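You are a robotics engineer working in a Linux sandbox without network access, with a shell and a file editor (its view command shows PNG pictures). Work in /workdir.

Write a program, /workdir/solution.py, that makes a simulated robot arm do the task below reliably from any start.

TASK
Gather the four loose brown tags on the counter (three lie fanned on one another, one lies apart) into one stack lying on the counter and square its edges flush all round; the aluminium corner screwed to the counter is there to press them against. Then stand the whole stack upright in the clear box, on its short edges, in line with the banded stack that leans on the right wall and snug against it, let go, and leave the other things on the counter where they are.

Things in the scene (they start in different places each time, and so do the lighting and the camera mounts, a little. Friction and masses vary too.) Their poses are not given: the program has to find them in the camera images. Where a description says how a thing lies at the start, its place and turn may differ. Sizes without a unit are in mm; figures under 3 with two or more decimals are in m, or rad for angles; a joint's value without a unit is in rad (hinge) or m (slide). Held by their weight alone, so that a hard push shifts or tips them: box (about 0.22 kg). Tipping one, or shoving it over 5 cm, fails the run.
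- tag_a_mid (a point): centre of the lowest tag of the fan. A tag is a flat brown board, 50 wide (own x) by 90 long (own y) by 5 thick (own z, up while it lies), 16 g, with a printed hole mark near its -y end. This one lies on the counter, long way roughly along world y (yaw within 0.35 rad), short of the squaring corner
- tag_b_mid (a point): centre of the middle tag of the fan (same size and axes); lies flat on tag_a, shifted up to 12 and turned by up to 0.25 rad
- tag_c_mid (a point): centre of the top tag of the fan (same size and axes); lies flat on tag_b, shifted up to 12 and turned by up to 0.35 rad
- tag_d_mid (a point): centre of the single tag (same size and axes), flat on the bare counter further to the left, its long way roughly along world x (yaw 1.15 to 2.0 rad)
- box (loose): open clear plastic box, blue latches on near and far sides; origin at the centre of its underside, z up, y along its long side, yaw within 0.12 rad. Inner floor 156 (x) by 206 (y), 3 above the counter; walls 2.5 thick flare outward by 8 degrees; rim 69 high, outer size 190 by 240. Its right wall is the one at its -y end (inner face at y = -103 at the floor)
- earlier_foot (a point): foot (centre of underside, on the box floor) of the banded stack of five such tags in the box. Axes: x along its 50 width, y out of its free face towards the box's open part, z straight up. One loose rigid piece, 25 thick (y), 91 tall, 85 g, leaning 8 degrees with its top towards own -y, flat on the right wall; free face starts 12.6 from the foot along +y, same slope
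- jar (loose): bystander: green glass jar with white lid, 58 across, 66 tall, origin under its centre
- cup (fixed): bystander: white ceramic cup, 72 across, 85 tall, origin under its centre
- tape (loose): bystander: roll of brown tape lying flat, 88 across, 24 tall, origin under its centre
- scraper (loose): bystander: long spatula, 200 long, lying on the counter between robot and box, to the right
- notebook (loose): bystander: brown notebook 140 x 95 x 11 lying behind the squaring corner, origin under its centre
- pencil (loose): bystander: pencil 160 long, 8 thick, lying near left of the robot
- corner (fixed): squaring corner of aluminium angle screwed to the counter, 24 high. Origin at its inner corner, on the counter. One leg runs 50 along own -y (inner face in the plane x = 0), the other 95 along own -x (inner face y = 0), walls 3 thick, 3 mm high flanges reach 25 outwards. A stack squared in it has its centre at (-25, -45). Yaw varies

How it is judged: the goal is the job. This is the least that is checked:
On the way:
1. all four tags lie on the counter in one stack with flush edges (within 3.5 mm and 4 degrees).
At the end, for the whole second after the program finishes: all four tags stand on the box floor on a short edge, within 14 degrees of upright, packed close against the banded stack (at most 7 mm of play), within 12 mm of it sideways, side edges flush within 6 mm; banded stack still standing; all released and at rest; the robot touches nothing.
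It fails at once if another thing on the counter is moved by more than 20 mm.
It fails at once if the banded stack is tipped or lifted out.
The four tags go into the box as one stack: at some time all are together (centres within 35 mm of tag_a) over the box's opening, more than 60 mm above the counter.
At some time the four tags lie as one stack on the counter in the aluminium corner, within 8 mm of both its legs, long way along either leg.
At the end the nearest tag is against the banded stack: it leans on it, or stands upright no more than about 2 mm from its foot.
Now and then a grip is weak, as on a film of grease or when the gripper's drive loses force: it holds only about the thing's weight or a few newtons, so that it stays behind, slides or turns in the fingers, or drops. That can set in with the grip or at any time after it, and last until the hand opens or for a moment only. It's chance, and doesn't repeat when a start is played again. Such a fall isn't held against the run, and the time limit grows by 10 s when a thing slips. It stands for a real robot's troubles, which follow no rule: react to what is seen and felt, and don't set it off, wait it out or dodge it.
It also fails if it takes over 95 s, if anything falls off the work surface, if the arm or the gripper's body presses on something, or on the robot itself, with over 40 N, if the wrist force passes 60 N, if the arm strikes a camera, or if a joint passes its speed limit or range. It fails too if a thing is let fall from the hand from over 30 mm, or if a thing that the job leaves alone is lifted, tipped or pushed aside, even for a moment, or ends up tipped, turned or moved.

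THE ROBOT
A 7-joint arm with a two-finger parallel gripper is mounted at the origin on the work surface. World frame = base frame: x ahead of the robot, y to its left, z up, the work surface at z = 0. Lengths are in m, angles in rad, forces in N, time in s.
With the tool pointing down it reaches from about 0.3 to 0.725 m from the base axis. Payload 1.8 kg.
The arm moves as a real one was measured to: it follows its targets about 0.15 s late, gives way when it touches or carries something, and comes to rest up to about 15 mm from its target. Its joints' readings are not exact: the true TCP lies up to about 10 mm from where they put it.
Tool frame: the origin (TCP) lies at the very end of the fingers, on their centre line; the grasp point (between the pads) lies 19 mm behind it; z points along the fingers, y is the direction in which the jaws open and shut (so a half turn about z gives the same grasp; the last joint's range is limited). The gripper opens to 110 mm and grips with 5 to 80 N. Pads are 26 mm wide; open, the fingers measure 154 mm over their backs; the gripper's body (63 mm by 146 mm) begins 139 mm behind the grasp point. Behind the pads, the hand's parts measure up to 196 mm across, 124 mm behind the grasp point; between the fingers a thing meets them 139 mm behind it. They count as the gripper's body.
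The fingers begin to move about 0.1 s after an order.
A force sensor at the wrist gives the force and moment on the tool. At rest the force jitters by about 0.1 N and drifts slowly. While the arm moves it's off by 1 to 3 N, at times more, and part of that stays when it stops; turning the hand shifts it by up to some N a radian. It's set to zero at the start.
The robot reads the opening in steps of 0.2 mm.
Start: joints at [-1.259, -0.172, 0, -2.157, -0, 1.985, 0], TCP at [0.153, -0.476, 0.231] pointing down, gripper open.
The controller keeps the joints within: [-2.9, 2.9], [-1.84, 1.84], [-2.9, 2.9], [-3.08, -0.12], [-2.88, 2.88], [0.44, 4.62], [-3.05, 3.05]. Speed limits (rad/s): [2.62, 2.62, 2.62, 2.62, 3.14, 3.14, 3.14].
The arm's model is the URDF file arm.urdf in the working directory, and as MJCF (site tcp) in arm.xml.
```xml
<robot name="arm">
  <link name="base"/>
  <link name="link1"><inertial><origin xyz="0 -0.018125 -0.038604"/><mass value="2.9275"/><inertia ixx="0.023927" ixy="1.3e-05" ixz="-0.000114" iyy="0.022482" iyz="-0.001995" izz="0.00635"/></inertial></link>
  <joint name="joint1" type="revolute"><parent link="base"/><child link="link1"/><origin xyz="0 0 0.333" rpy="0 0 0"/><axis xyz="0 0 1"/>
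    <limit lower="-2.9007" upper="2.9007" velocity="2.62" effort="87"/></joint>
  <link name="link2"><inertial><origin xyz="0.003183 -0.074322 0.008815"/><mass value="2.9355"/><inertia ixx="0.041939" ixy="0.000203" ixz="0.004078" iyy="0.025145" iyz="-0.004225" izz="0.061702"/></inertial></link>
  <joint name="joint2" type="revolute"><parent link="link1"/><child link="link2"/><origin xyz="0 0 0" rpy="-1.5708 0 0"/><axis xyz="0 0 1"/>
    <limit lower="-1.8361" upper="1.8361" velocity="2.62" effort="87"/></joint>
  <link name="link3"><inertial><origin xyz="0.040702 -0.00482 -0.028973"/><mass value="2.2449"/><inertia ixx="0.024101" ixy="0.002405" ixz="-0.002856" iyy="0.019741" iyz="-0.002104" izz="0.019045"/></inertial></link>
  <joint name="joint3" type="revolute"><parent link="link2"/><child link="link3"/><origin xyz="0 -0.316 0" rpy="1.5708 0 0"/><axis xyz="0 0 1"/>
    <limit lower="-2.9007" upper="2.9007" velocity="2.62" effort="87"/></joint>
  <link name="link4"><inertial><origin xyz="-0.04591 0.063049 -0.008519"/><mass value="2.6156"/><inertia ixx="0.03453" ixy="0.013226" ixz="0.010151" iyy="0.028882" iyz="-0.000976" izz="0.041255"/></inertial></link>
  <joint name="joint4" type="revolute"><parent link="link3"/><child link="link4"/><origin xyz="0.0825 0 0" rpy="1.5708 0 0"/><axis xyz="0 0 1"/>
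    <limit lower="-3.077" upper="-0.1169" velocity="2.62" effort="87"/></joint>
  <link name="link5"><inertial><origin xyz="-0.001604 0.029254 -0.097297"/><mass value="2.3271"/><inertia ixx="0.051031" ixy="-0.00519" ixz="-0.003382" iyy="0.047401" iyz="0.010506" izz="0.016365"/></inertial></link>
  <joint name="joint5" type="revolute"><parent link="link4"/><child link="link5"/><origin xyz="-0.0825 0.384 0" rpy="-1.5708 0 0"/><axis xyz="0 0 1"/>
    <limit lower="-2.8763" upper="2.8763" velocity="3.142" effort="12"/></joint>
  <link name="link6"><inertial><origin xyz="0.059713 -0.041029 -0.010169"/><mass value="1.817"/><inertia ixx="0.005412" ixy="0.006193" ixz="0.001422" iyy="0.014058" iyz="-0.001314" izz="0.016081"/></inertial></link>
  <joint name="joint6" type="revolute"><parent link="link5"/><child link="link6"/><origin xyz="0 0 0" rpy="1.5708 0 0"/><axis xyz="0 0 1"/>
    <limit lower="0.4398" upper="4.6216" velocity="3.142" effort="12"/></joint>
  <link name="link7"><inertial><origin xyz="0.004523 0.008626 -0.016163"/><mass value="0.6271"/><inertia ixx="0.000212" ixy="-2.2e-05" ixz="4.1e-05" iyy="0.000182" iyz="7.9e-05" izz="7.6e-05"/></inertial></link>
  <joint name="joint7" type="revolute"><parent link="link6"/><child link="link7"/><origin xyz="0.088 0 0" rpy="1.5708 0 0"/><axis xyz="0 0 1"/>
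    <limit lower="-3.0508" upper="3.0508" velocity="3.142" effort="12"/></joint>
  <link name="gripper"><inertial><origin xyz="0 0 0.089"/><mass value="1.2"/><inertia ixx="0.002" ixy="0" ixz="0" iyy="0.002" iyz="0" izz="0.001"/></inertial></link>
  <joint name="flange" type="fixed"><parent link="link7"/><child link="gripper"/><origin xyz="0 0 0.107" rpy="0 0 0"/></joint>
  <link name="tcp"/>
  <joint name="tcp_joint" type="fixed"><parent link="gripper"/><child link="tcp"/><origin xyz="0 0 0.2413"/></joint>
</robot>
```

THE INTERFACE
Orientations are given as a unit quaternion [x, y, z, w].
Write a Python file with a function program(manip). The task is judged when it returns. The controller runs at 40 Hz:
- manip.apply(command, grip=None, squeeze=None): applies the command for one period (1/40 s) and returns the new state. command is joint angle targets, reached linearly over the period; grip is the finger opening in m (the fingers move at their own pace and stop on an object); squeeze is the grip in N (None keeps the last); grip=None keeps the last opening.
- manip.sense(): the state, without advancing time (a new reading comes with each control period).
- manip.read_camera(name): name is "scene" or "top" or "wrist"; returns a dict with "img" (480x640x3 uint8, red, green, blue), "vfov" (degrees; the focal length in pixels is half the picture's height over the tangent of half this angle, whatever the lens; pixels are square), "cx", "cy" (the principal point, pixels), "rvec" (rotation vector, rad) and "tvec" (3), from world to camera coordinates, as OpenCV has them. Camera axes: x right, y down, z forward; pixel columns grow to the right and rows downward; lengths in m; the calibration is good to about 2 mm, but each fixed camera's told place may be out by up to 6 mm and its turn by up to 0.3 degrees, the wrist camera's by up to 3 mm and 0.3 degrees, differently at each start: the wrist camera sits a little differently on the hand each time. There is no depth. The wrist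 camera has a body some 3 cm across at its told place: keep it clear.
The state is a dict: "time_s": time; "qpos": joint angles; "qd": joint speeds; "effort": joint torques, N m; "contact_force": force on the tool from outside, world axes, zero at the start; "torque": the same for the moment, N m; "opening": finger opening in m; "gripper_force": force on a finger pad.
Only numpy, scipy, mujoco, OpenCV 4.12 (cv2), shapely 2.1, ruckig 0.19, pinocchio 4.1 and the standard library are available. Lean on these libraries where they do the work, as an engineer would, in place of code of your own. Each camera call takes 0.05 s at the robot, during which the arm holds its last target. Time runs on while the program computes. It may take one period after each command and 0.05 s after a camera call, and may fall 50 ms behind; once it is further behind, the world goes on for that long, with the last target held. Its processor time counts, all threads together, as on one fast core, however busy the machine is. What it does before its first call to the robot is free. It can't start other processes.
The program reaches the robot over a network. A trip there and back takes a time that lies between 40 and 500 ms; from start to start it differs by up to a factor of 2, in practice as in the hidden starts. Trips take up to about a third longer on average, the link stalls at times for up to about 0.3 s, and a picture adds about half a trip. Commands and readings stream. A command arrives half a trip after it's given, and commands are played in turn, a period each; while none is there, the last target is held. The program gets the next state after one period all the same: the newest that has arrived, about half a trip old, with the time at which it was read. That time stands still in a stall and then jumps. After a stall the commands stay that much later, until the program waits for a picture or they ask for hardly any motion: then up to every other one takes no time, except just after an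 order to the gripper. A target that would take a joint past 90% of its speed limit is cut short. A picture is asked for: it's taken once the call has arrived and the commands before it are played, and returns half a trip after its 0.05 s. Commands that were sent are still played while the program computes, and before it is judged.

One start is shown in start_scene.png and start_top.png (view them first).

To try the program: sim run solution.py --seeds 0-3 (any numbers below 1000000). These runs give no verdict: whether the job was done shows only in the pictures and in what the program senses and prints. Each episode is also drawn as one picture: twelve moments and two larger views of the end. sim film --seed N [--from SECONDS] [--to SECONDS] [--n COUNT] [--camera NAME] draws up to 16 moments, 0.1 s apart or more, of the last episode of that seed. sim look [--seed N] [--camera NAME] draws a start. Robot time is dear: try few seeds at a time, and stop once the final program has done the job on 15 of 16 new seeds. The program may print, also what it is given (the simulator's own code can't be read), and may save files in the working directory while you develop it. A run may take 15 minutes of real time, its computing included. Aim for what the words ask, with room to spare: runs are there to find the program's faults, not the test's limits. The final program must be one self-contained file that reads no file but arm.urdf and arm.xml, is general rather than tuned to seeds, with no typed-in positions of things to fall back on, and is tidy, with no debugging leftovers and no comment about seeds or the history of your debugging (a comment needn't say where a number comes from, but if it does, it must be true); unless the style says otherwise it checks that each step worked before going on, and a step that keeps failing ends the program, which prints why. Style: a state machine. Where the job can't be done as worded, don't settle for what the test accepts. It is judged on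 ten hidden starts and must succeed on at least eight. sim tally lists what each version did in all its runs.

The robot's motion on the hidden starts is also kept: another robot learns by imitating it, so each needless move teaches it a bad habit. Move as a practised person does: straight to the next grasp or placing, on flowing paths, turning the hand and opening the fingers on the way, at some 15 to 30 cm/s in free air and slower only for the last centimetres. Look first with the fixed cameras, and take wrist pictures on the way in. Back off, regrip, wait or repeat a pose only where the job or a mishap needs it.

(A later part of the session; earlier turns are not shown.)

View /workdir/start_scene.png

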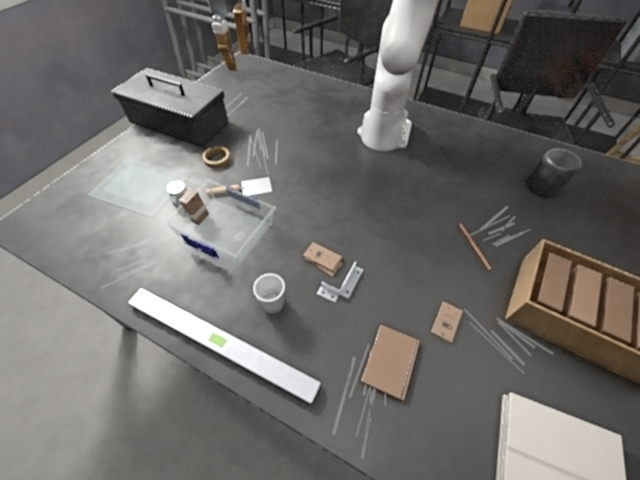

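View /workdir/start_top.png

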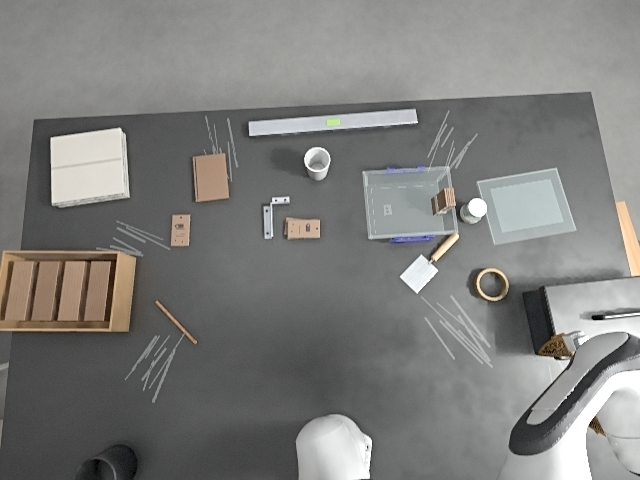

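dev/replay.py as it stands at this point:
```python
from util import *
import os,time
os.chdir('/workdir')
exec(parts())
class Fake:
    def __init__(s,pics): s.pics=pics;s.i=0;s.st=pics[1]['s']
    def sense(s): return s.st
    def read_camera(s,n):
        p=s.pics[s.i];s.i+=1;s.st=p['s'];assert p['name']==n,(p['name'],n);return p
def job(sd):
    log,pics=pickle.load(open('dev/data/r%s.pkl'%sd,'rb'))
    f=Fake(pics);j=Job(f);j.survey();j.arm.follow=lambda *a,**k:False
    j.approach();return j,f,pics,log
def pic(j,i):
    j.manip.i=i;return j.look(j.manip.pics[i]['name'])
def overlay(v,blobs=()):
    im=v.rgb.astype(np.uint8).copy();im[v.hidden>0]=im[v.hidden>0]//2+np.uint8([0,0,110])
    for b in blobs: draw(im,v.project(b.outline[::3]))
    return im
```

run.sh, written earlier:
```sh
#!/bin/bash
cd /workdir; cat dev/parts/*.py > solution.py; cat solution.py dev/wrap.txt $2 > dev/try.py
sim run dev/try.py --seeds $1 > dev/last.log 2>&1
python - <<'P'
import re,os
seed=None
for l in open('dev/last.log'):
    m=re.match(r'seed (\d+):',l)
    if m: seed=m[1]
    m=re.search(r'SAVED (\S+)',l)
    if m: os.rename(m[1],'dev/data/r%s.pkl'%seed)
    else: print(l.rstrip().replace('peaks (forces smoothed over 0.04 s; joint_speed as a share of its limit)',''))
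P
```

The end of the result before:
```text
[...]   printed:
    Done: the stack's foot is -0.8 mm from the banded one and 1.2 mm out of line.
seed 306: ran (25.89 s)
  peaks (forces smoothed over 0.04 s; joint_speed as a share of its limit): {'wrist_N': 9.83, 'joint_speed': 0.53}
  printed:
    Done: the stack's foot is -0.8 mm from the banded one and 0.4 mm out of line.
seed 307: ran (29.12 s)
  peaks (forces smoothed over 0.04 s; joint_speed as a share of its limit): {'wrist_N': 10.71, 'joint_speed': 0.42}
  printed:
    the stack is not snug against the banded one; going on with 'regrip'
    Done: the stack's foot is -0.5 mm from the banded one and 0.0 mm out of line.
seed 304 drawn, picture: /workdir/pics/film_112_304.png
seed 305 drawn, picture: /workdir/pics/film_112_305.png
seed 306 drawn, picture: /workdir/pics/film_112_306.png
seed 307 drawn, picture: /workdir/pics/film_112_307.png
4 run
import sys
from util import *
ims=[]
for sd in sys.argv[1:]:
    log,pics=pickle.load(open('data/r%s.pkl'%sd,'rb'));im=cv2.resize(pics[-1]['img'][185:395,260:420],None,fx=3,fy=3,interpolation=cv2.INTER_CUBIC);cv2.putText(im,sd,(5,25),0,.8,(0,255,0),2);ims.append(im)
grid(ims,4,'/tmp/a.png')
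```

```bash
cd /workdir; sim film --seed 307 --from 21.5 --to 29 --n 16 --camera wrist
```

```text
picture: /workdir/pics/part_3_307.png
```

View /workdir/pics/part_3_307.png

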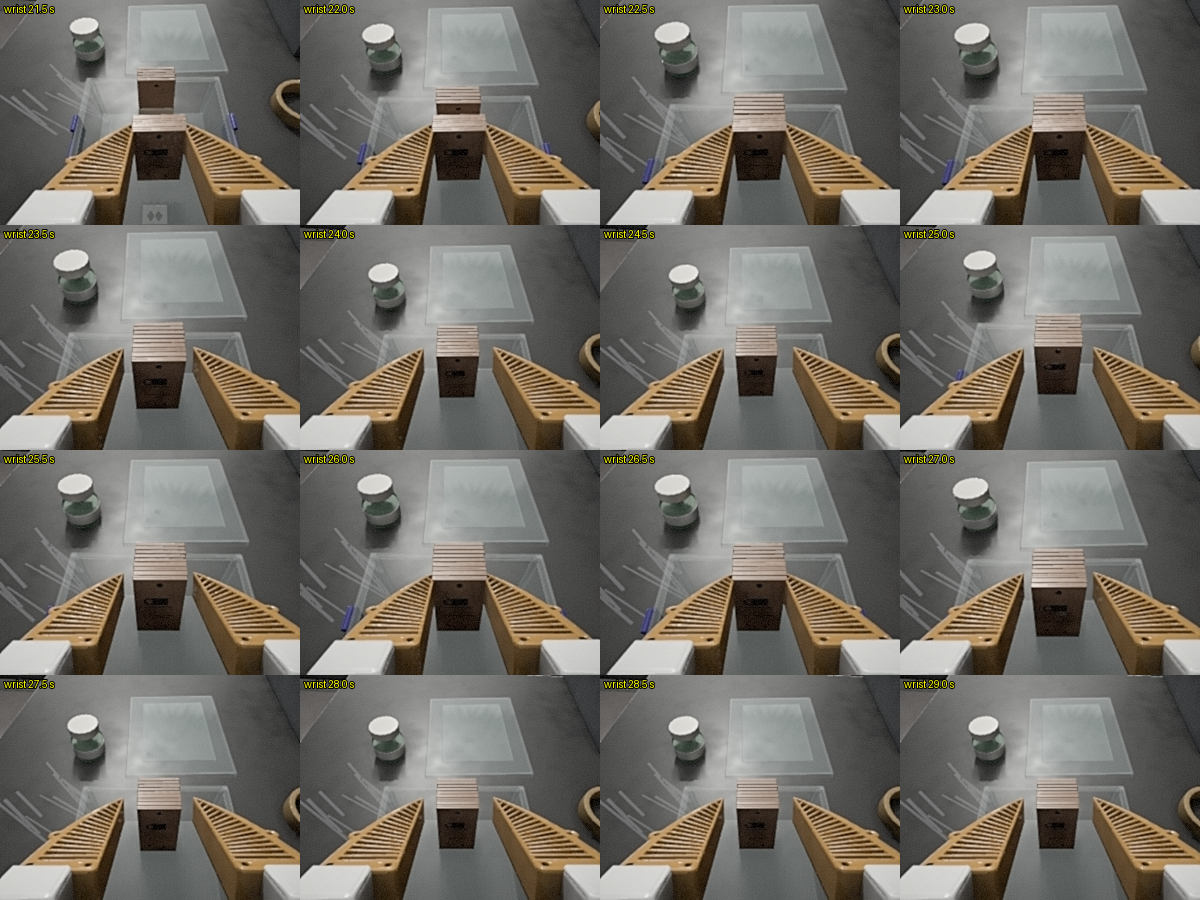

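```bash
cd /workdir; dev/run.sh 307 | tail -22
```

```text
     13.9    pressed [-0.0336 -0.0708  0.0008] 0.049552 [ 0.3519 -9.3718  0.7791]
     14.7    slid [-0.0279 -0.0711  0.0014] 0.048737 [-0.6799 -2.5057 -0.1693]
     15.0 inspect
     15.0    corner [-0.     -0.001  -0.0002  0.002   0.    ] 0.9529411764705882
     15.0    pile [-0.0263 -0.0406  0.    ] 0.003490293975912717 0.053502280983302564 0.10200377741112396
     15.0    stack [ 0.0003 -0.0002 -0.0004] -0.009349667527945117 0.9292929292929293 0.0
     15.0 take
     16.4    take [-0.0029 -0.0029 -0.0029] 0.00014198852164448716 0.8365384615384616
     17.6    hit -0.0014438708845017963
     17.9 carry
     21.1 aim
     21.1    held [-0.0005  0.0016 -0.0003] [ 0.0164 -0.0186] 0.9292035398230089 [1.0654 0.9701 1.0299 0.9216] 0.047922 30.012311577188125
     21.1    banded [ 0.0006 -0.0024 -0.002   0.0173  0.    ] 0.8686868686868687
     21.1 stand
     22.7    hit -9.727713552323825e-05
     22.9 snug
     23.2 release
     24.3 verify
     24.3    end [0.001  0.0002 0.    ] [0.0012 0.0003 0.    ] 0.9689922480620154 [ 0.0008  0.0008 -0.0006 -0.004  -0.    ]
     24.3 Done: the stack's foot is 0.2 mm from the banded one and 1.0 mm out of line.
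seed 307 drawn, picture: /workdir/pics/film_113_307.png
1 run
```

```bash
cd /workdir/dev; cat > t19.py <<'P'
from replay import *
import replay as G
rng=np.random.default_rng(0)
G.print=lambda *a:None
def prep(sd):
    j,f,pics,log=job(sd);last=len(pics)-1
    ia=max(i for i,p in enumerate(pics) if p['name']=='wrist' and abs(handpose(p['s']['qpos'])[0][4]+.91)<.08 and p['s']['opening']<.05)
    v=pic(j,ia);hand=j.arm.measured();h=np.array([0,*(-np.array([0,TAKE_GRIP[0]-.002,TAKE_GRIP[1]-.001])@turn(0,TAKE_TILT))[1:],0,-TAKE_TILT]);g=at(hand,*h)
    s,su=best_fit([fit_upright(v,g,[0.0005, 0.0015, 0.0015, 0.01, 0.02]),fit_swung(v,g,to_world(hand,[0,0,.008]))])
    v.hide(to_world(s,tag_block(4)),2);b=fit_leaning(v,5,j.banded,[0.004, 0.004, 0.004, 0.03, FIXED], 0.02)[0]
    return j,last,at(b,-SIDE_DRIFT,0,0)
def old(view,B):
    fits=[]
    for gap in np.arange(0, 0.03, 0.005):
        guess = at(B, 0, (BANDED_T + 4 * TAG_T) / 2 + gap, 0, tilt=gap / TAG_L)
        fits.append(fit_leaning(view, 4, guess, [0.003, 0.003, 0.001, 0.03, 0.03], 0.004 + gap / 3))
        if fits[-1][1] > 0.85: break
    stack, support = best_fit(fits)
    view.hide(to_world(stack, leaning_block(4)), 2)
    behind = at(stack * [1, 1, 1, 1, 0], 0, -(BANDED_T + 4 * TAG_T) / 2, 0, B[3] - stack[3])
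    banded,s2 = best_fit(fit_leaning(view, 5, guess, [0.002, 0.002, FIXED, 0.01, FIXED], radius)
                      for guess, radius in ((at_height(B, stack[2]), 0.003), (behind, 0)))
    foot, top = to_local(banded, to_world(stack, leaning_block(4)[:2])) - leaning_block(5)[2:4]
    return foot[0]*1e3,foot[1]*1e3,top[1]*1e3,support,s2,len(fits),stack,banded
SD=(307,202,11,32,102,25,12,14,15,6,4,7,16,17,19)
if __name__=='__main__':
  ims=[]
  for sd in SD:
    j,last,b=prep(sd);T=[]
    for _ in range(20):
        v=pic(j,last);r=old(v,b+np.r_[rng.normal(0,.002,3),0,0]);T.append(r[:6])
        if max(r[1],r[2])>4.5 or abs(r[0])>6 or r[3]<.6:
            print('   false',sd,np.round(r[:6],2))
            if len(ims)<8:
                im=v.rgb.astype(np.uint8).copy();big=cv2.resize(im[170:400,250:430],None,fx=3,fy=3,interpolation=cv2.INTER_CUBIC)
                for pose,n,col in((r[6],4,(0,255,0)),(r[7],5,(255,0,0))):
                    for p in (v.project(to_world(pose,leaning_block(n)))-[250,170]+.5)*3: cv2.circle(big,tuple(p.astype(int)),3,col,-1)
                ims.append(big)
    T=np.array(T);print(sd,' | '.join('%.2f..%.2f'%(T[:,k].min(),T[:,k].max()) for k in range(6)))
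  if ims: grid(ims,4,'/tmp/a.png')
P
python t19.py | grep -v ' tag'
```

```text
307 0.75..1.13 | -0.81..0.98 | -6.45..0.73 | 0.88..0.98 | 0.66..0.91 | 1.00..2.00
202 0.18..0.45 | -1.26..0.52 | -6.45..0.46 | 0.90..0.97 | 0.79..1.00 | 1.00..1.00
11 0.93..2.12 | -0.15..2.83 | -6.65..0.03 | 0.76..0.91 | 0.78..0.97 | 1.00..6.00
32 3.58..4.67 | -0.73..2.73 | -7.13..1.05 | 0.79..0.85 | 0.58..0.82 | 1.00..6.00
102 2.18..2.51 | -0.52..1.32 | -0.32..0.59 | 0.91..0.94 | 0.79..0.97 | 1.00..1.00
25 3.08..3.56 | -2.00..-0.40 | -6.47..0.45 | 0.87..0.96 | 0.76..0.92 | 1.00..2.00
12 2.82..3.59 | -1.87..1.27 | -0.41..1.07 | 0.67..0.89 | 0.71..0.81 | 1.00..6.00
14 2.47..3.00 | -1.97..0.62 | -6.69..0.84 | 0.88..0.95 | 0.76..0.91 | 1.00..1.00
15 3.03..3.66 | -0.72..1.09 | -0.96..-0.28 | 0.83..0.98 | 0.69..0.89 | 1.00..6.00
6 0.16..0.53 | 1.46..2.91 | 0.05..0.65 | 0.95..0.97 | 0.78..0.88 | 1.00..1.00
4 2.66..2.84 | 1.27..2.69 | -0.51..0.13 | 0.87..0.98 | 0.81..0.92 | 1.00..2.00
7 2.34..2.58 | 0.46..1.92 | -6.64..0.21 | 0.90..0.97 | 0.66..0.85 | 1.00..1.00
   false 16 [2.   4.59 1.64 0.98 0.67 1.  ]
   false 16 [2.03 4.75 1.68 0.98 0.64 1.  ]
   false 16 [1.98 4.82 1.7  0.97 0.63 1.  ]
16 1.60..2.03 | 1.91..4.82 | -0.29..1.70 | 0.97..0.99 | 0.63..0.94 | 1.00..2.00
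17 2.13..2.32 | 1.42..2.83 | -0.18..0.56 | 0.96..0.98 | 0.72..0.88 | 1.00..1.00
19 1.57..2.33 | -1.25..0.42 | -6.31..0.39 | 0.81..0.95 | 0.76..0.90 | 1.00..6.00
```

```bash
cd /workdir; md5sum solution.py; sim run solution.py --seeds 308-311
```

```text
67e3d804b3478c4c01400c0e1dedc27d  solution.py
seed 308: ran (27.24 s)
  peaks (forces smoothed over 0.04 s; joint_speed as a share of its limit): {'wrist_N': 10.35, 'joint_speed': 0.5}
  printed:
    Done: the stack's foot is 1.1 mm from the banded one and 2.0 mm out of line.
seed 309: ran (24.11 s)
  peaks (forces smoothed over 0.04 s; joint_speed as a share of its limit): {'wrist_N': 12.39, 'joint_speed': 0.58}
  printed:
    Done: the stack's foot is 0.2 mm from the banded one and 0.4 mm out of line.
seed 310: ran (24.31 s)
  peaks (forces smoothed over 0.04 s; joint_speed as a share of its limit): {'wrist_N': 9.51, 'joint_speed': 0.45}
  printed:
    Done: the stack's foot is 0.6 mm from the banded one and 0.2 mm out of line.
seed 311: ran (25.85 s)
  peaks (forces smoothed over 0.04 s; joint_speed as a share of its limit): {'wrist_N': 10.14, 'joint_speed': 0.39}
  printed:
    Done: the stack's foot is -0.9 mm from the banded one and 0.3 mm out of line.
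seed 308 drawn, picture: /workdir/pics/film_117_308.png
seed 309 drawn, picture: /workdir/pics/film_117_309.png
seed 310 drawn, picture: /workdir/pics/film_117_310.png
seed 311 drawn, picture: /workdir/pics/film_117_311.png
4 run
```

```bash
cd /workdir; sim run solution.py --seeds 312-315; python - <<'P'
import cv2,glob,numpy as np
W=[];T=[]
for sd in range(300,316):
    f=sorted(glob.glob('pics/film_*_%d.png'%sd),key=lambda p:int(p.split('_')[1]))[0]
    im=cv2.imread(f)
    w=cv2.resize(im[675+170:675+370,230:390],None,fx=1.8,fy=1.8,interpolation=cv2.INTER_CUBIC);cv2.putText(w,str(sd),(4,22),0,.7,(0,255,0),2);W.append(w)
    t=cv2.resize(im[675+90:675+350,600+160:600+500],None,fx=1.1,fy=1.1);cv2.putText(t,str(sd),(4,22),0,.7,(0,255,0),2);T.append(t)
cv2.imwrite('/tmp/w.png',np.vstack([np.hstack(W[i:i+4]) for i in range(0,16,4)]))
cv2.imwrite('/tmp/t.png',np.vstack([np.hstack(T[i:i+4]) for i in range(0,16,4)]))
P
sim tally | tail -5
```

```text
seed 312: ran (28.24 s)
  peaks (forces smoothed over 0.04 s; joint_speed as a share of its limit): {'wrist_N': 11.97, 'joint_speed': 0.65}
  printed:
    Done: the stack's foot is -0.2 mm from the banded one and 0.3 mm out of line.
seed 313: ran (24.47 s)
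  peaks (forces smoothed over 0.04 s; joint_speed as a share of its limit): {'wrist_N': 8.14, 'joint_speed': 0.43}
  printed:
    Done: the stack's foot is 0.3 mm from the banded one and 3.0 mm out of line.
seed 314: ran (24.43 s)
  peaks (forces smoothed over 0.04 s; joint_speed as a share of its limit): {'wrist_N': 12.34, 'joint_speed': 0.63}
  printed:
    Done: the stack's foot is 0.3 mm from the banded one and 1.9 mm out of line.
seed 315: ran (23.8 s)
  peaks (forces smoothed over 0.04 s; joint_speed as a share of its limit): {'wrist_N': 11.85, 'joint_speed': 0.48}
  printed:
    Done: the stack's foot is 1.4 mm from the banded one and 0.8 mm out of line.
seed 312 drawn, picture: /workdir/pics/film_121_312.png
seed 313 drawn, picture: /workdir/pics/film_121_313.png
seed 314 drawn, picture: /workdir/pics/film_121_314.png
seed 315 drawn, picture: /workdir/pics/film_121_315.png
4 run
version 25, solution.py: 4 runs, on seeds 200-203; peak wrist force 12 N, highest fall 3 mm, largest shift of a thing to be left alone 0 mm
version 26, dev/try.py: 1 runs, on seeds 202; peak wrist force 9 N, highest fall 0 mm, largest shift of a thing to be left alone 0 mm
version 27, dev/try.py: 1 runs, on seeds 202; peak wrist force 14 N, highest fall 0 mm, largest shift of a thing to be left alone 0 mm
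version 28, solution.py as it stands: 16 runs, on seeds 300-315; peak wrist force 12 N, highest fall 2 mm, largest shift of a thing to be left alone 0 mm
version 29, dev/try.py: 1 runs, on seeds 307; peak wrist force 11 N, highest fall 0 mm, largest shift of a thing to be left alone 0 mm
```

View /tmp/w.png

View /tmp/t.png

```bash
cd /workdir; md5sum solution.py; grep -n -i -E "dbg|seed|todo|open\(|pickle" solution.py; grep -n "print(" solution.py; wc -l solution.py; python -m pyflakes solution.py 2>&1 | head; python - <<'P'
import re,collections
s=open('solution.py').read()
names=re.findall(r'def (\w+)',s)+re.findall(r'^\s*([A-Z][A-Z_]+)\b',s,re.M)
print([n for n in set(names) if len(re.findall(r'\b%s\b'%n,s))<2])
P
sim tally
```

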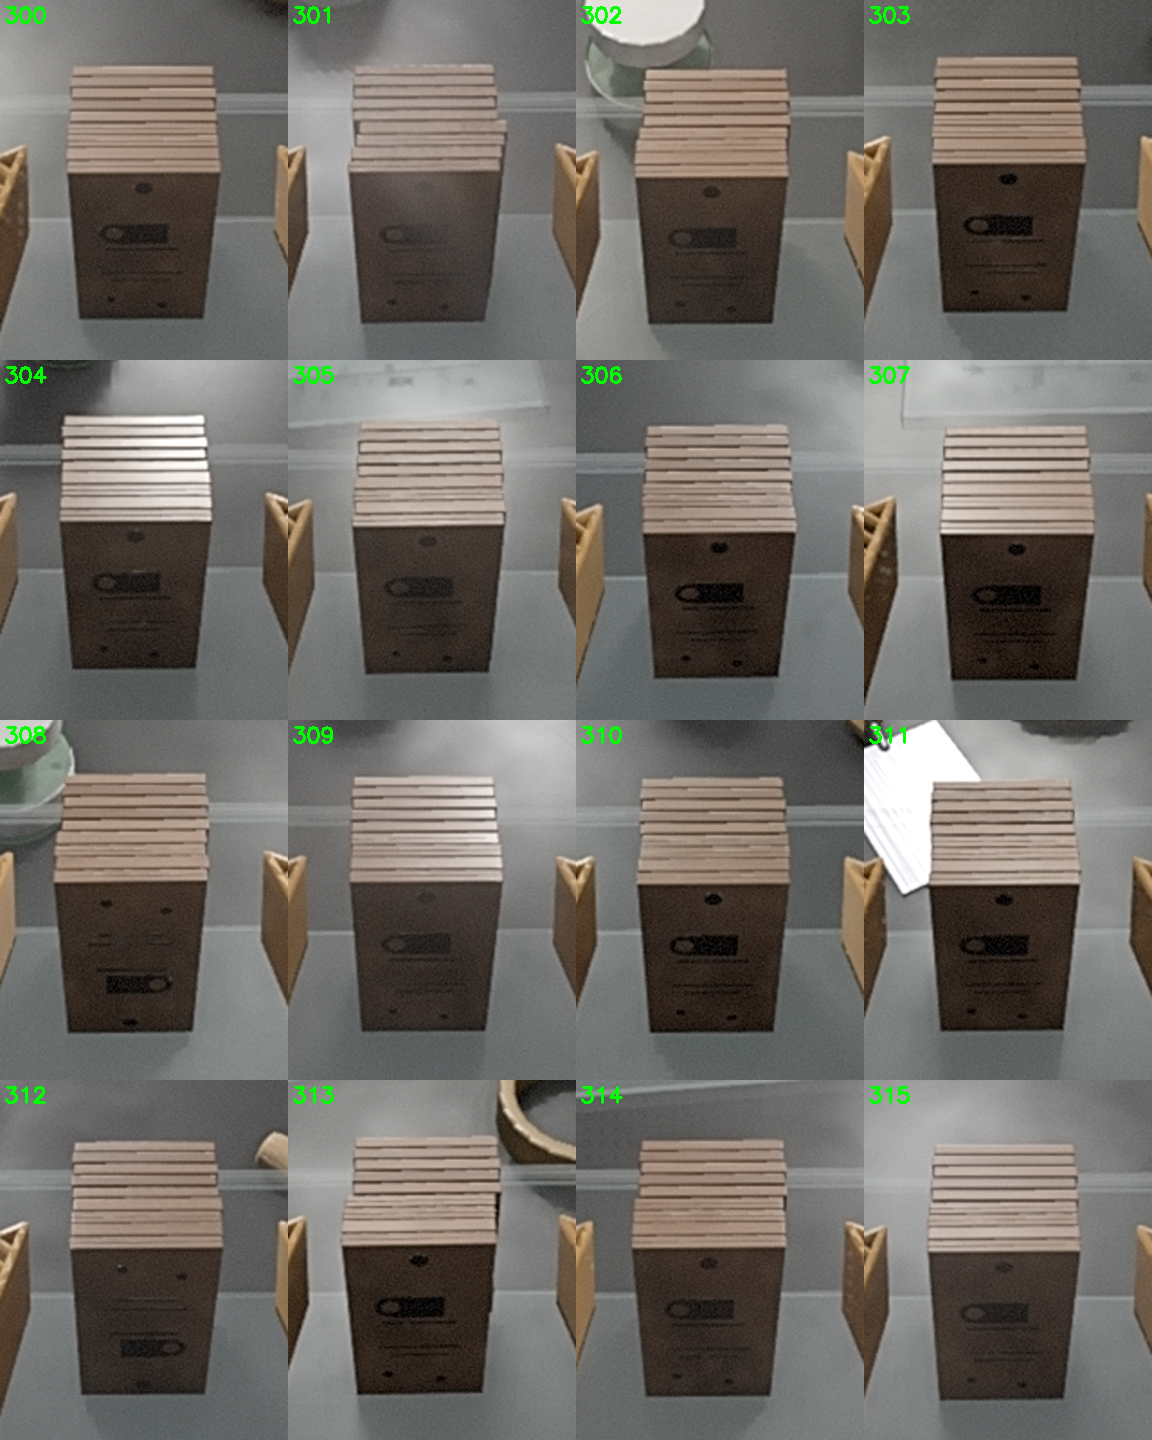

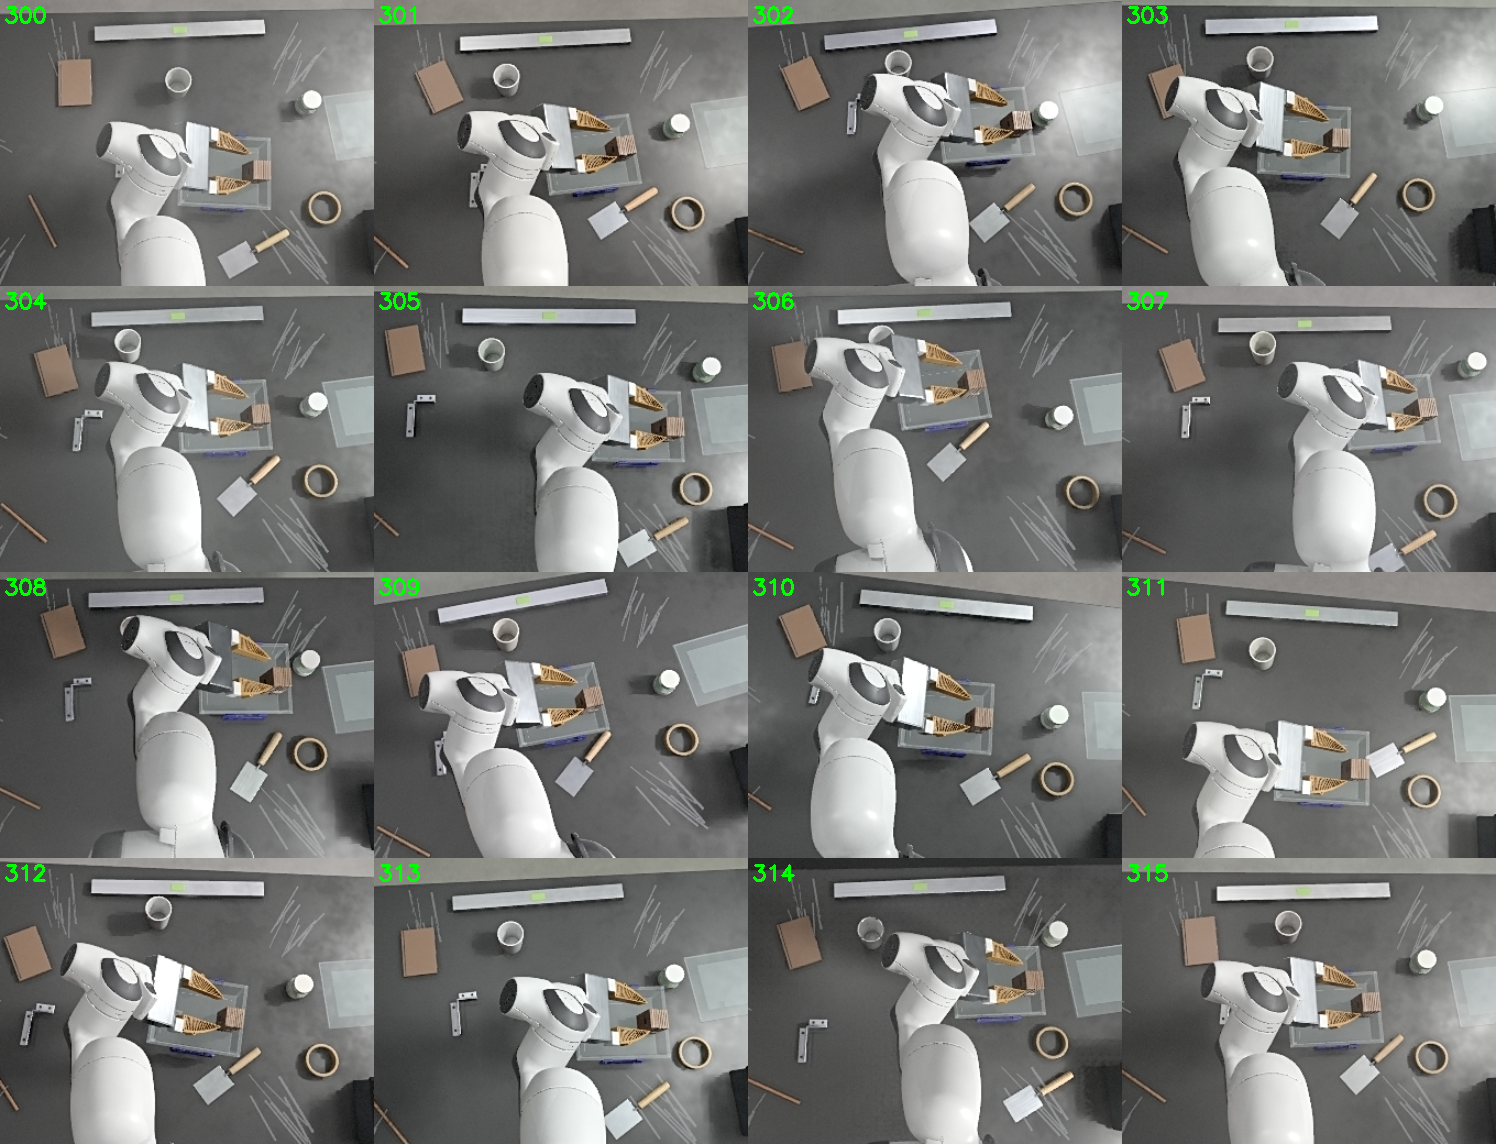

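```text
67e3d804b3478c4c01400c0e1dedc27d  solution.py
112:def footprint(points):
717:        print(f"{why}; going on with '{state.__name__}'")
783:            place = footprint(to_world(site, tag_block()))
785:                       *(place.distance(footprint(b.outline)) for b in blobs))
908:        rim = footprint(to_world(self.box, block((-BOX_W / 2, BOX_W / 2), (-BOX_L / 2, BOX_L / 2), [0])))
910:        self.obstacles = [(rim.difference(rim.buffer(-0.007)), BOX_H), (footprint(self.clutter[0]), LEANING_H)]
912:            self.obstacles.append((footprint(to_world(self.corner, block(xs, ys, [0]))), CORNER_H))
921:                self.obstacles.append((footprint(blob.outline), height))
1173:            print(f"Done: the stack's foot is {foot[1] * 1000:.1f} mm from the banded one "
1219:                same = [b for b in blobs if footprint(b.outline).contains(shapely.Point(blob.centre))
1251:            tips = [footprint(to_world(self.grip_pose(grip), block((x - 0.003, x + 0.003), (-PAD / 2, PAD / 2), [0])))
1284:        print("Stopped:", why)
1284 solution.py
['program']
versions 1-17: 56 runs
version 18, dev/try.py: 1 runs, on seeds 19; peak wrist force 12 N, highest fall 17 mm, largest shift of a thing to be left alone 0 mm
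version 19, dev/try.py: 1 runs, on seeds 7; peak wrist force 12 N, highest fall 80 mm, largest shift of a thing to be left alone 0 mm
version 20, dev/try.py: 1 runs, on seeds 4; peak wrist force 10 N, highest fall 72 mm, largest shift of a thing to be left alone 0 mm
version 21, dev/try.py: 1 runs, on seeds 18; peak wrist force 9 N, highest fall 66 mm, largest shift of a thing to be left alone 0 mm
version 22, solution.py: 4 runs, on seeds 100-103; peak wrist force 12 N, highest fall 0 mm, largest shift of a thing to be left alone 0 mm
version 23, dev/grab2.py: 31 runs, on seeds 20-49,102; peak wrist force 0 N, highest fall 0 mm, largest shift of a thing to be left alone 0 mm
version 24, dev/try.py: 3 runs, on seeds 25,32,102; peak wrist force 9 N, highest fall 0 mm, largest shift of a thing to be left alone 0 mm
version 25, solution.py: 4 runs, on seeds 200-203; peak wrist force 12 N, highest fall 3 mm, largest shift of a thing to be left alone 0 mm
version 26, dev/try.py: 1 runs, on seeds 202; peak wrist force 9 N, highest fall 0 mm, largest shift of a thing to be left alone 0 mm
version 27, dev/try.py: 1 runs, on seeds 202; peak wrist force 14 N, highest fall 0 mm, largest shift of a thing to be left alone 0 mm
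version 28, solution.py as it stands: 16 runs, on seeds 300-315; peak wrist force 12 N, highest fall 2 mm, largest shift of a thing to be left alone 0 mm
version 29, dev/try.py: 1 runs, on seeds 307; peak wrist force 11 N, highest fall 0 mm, largest shift of a thing to be left alone 0 mm
```

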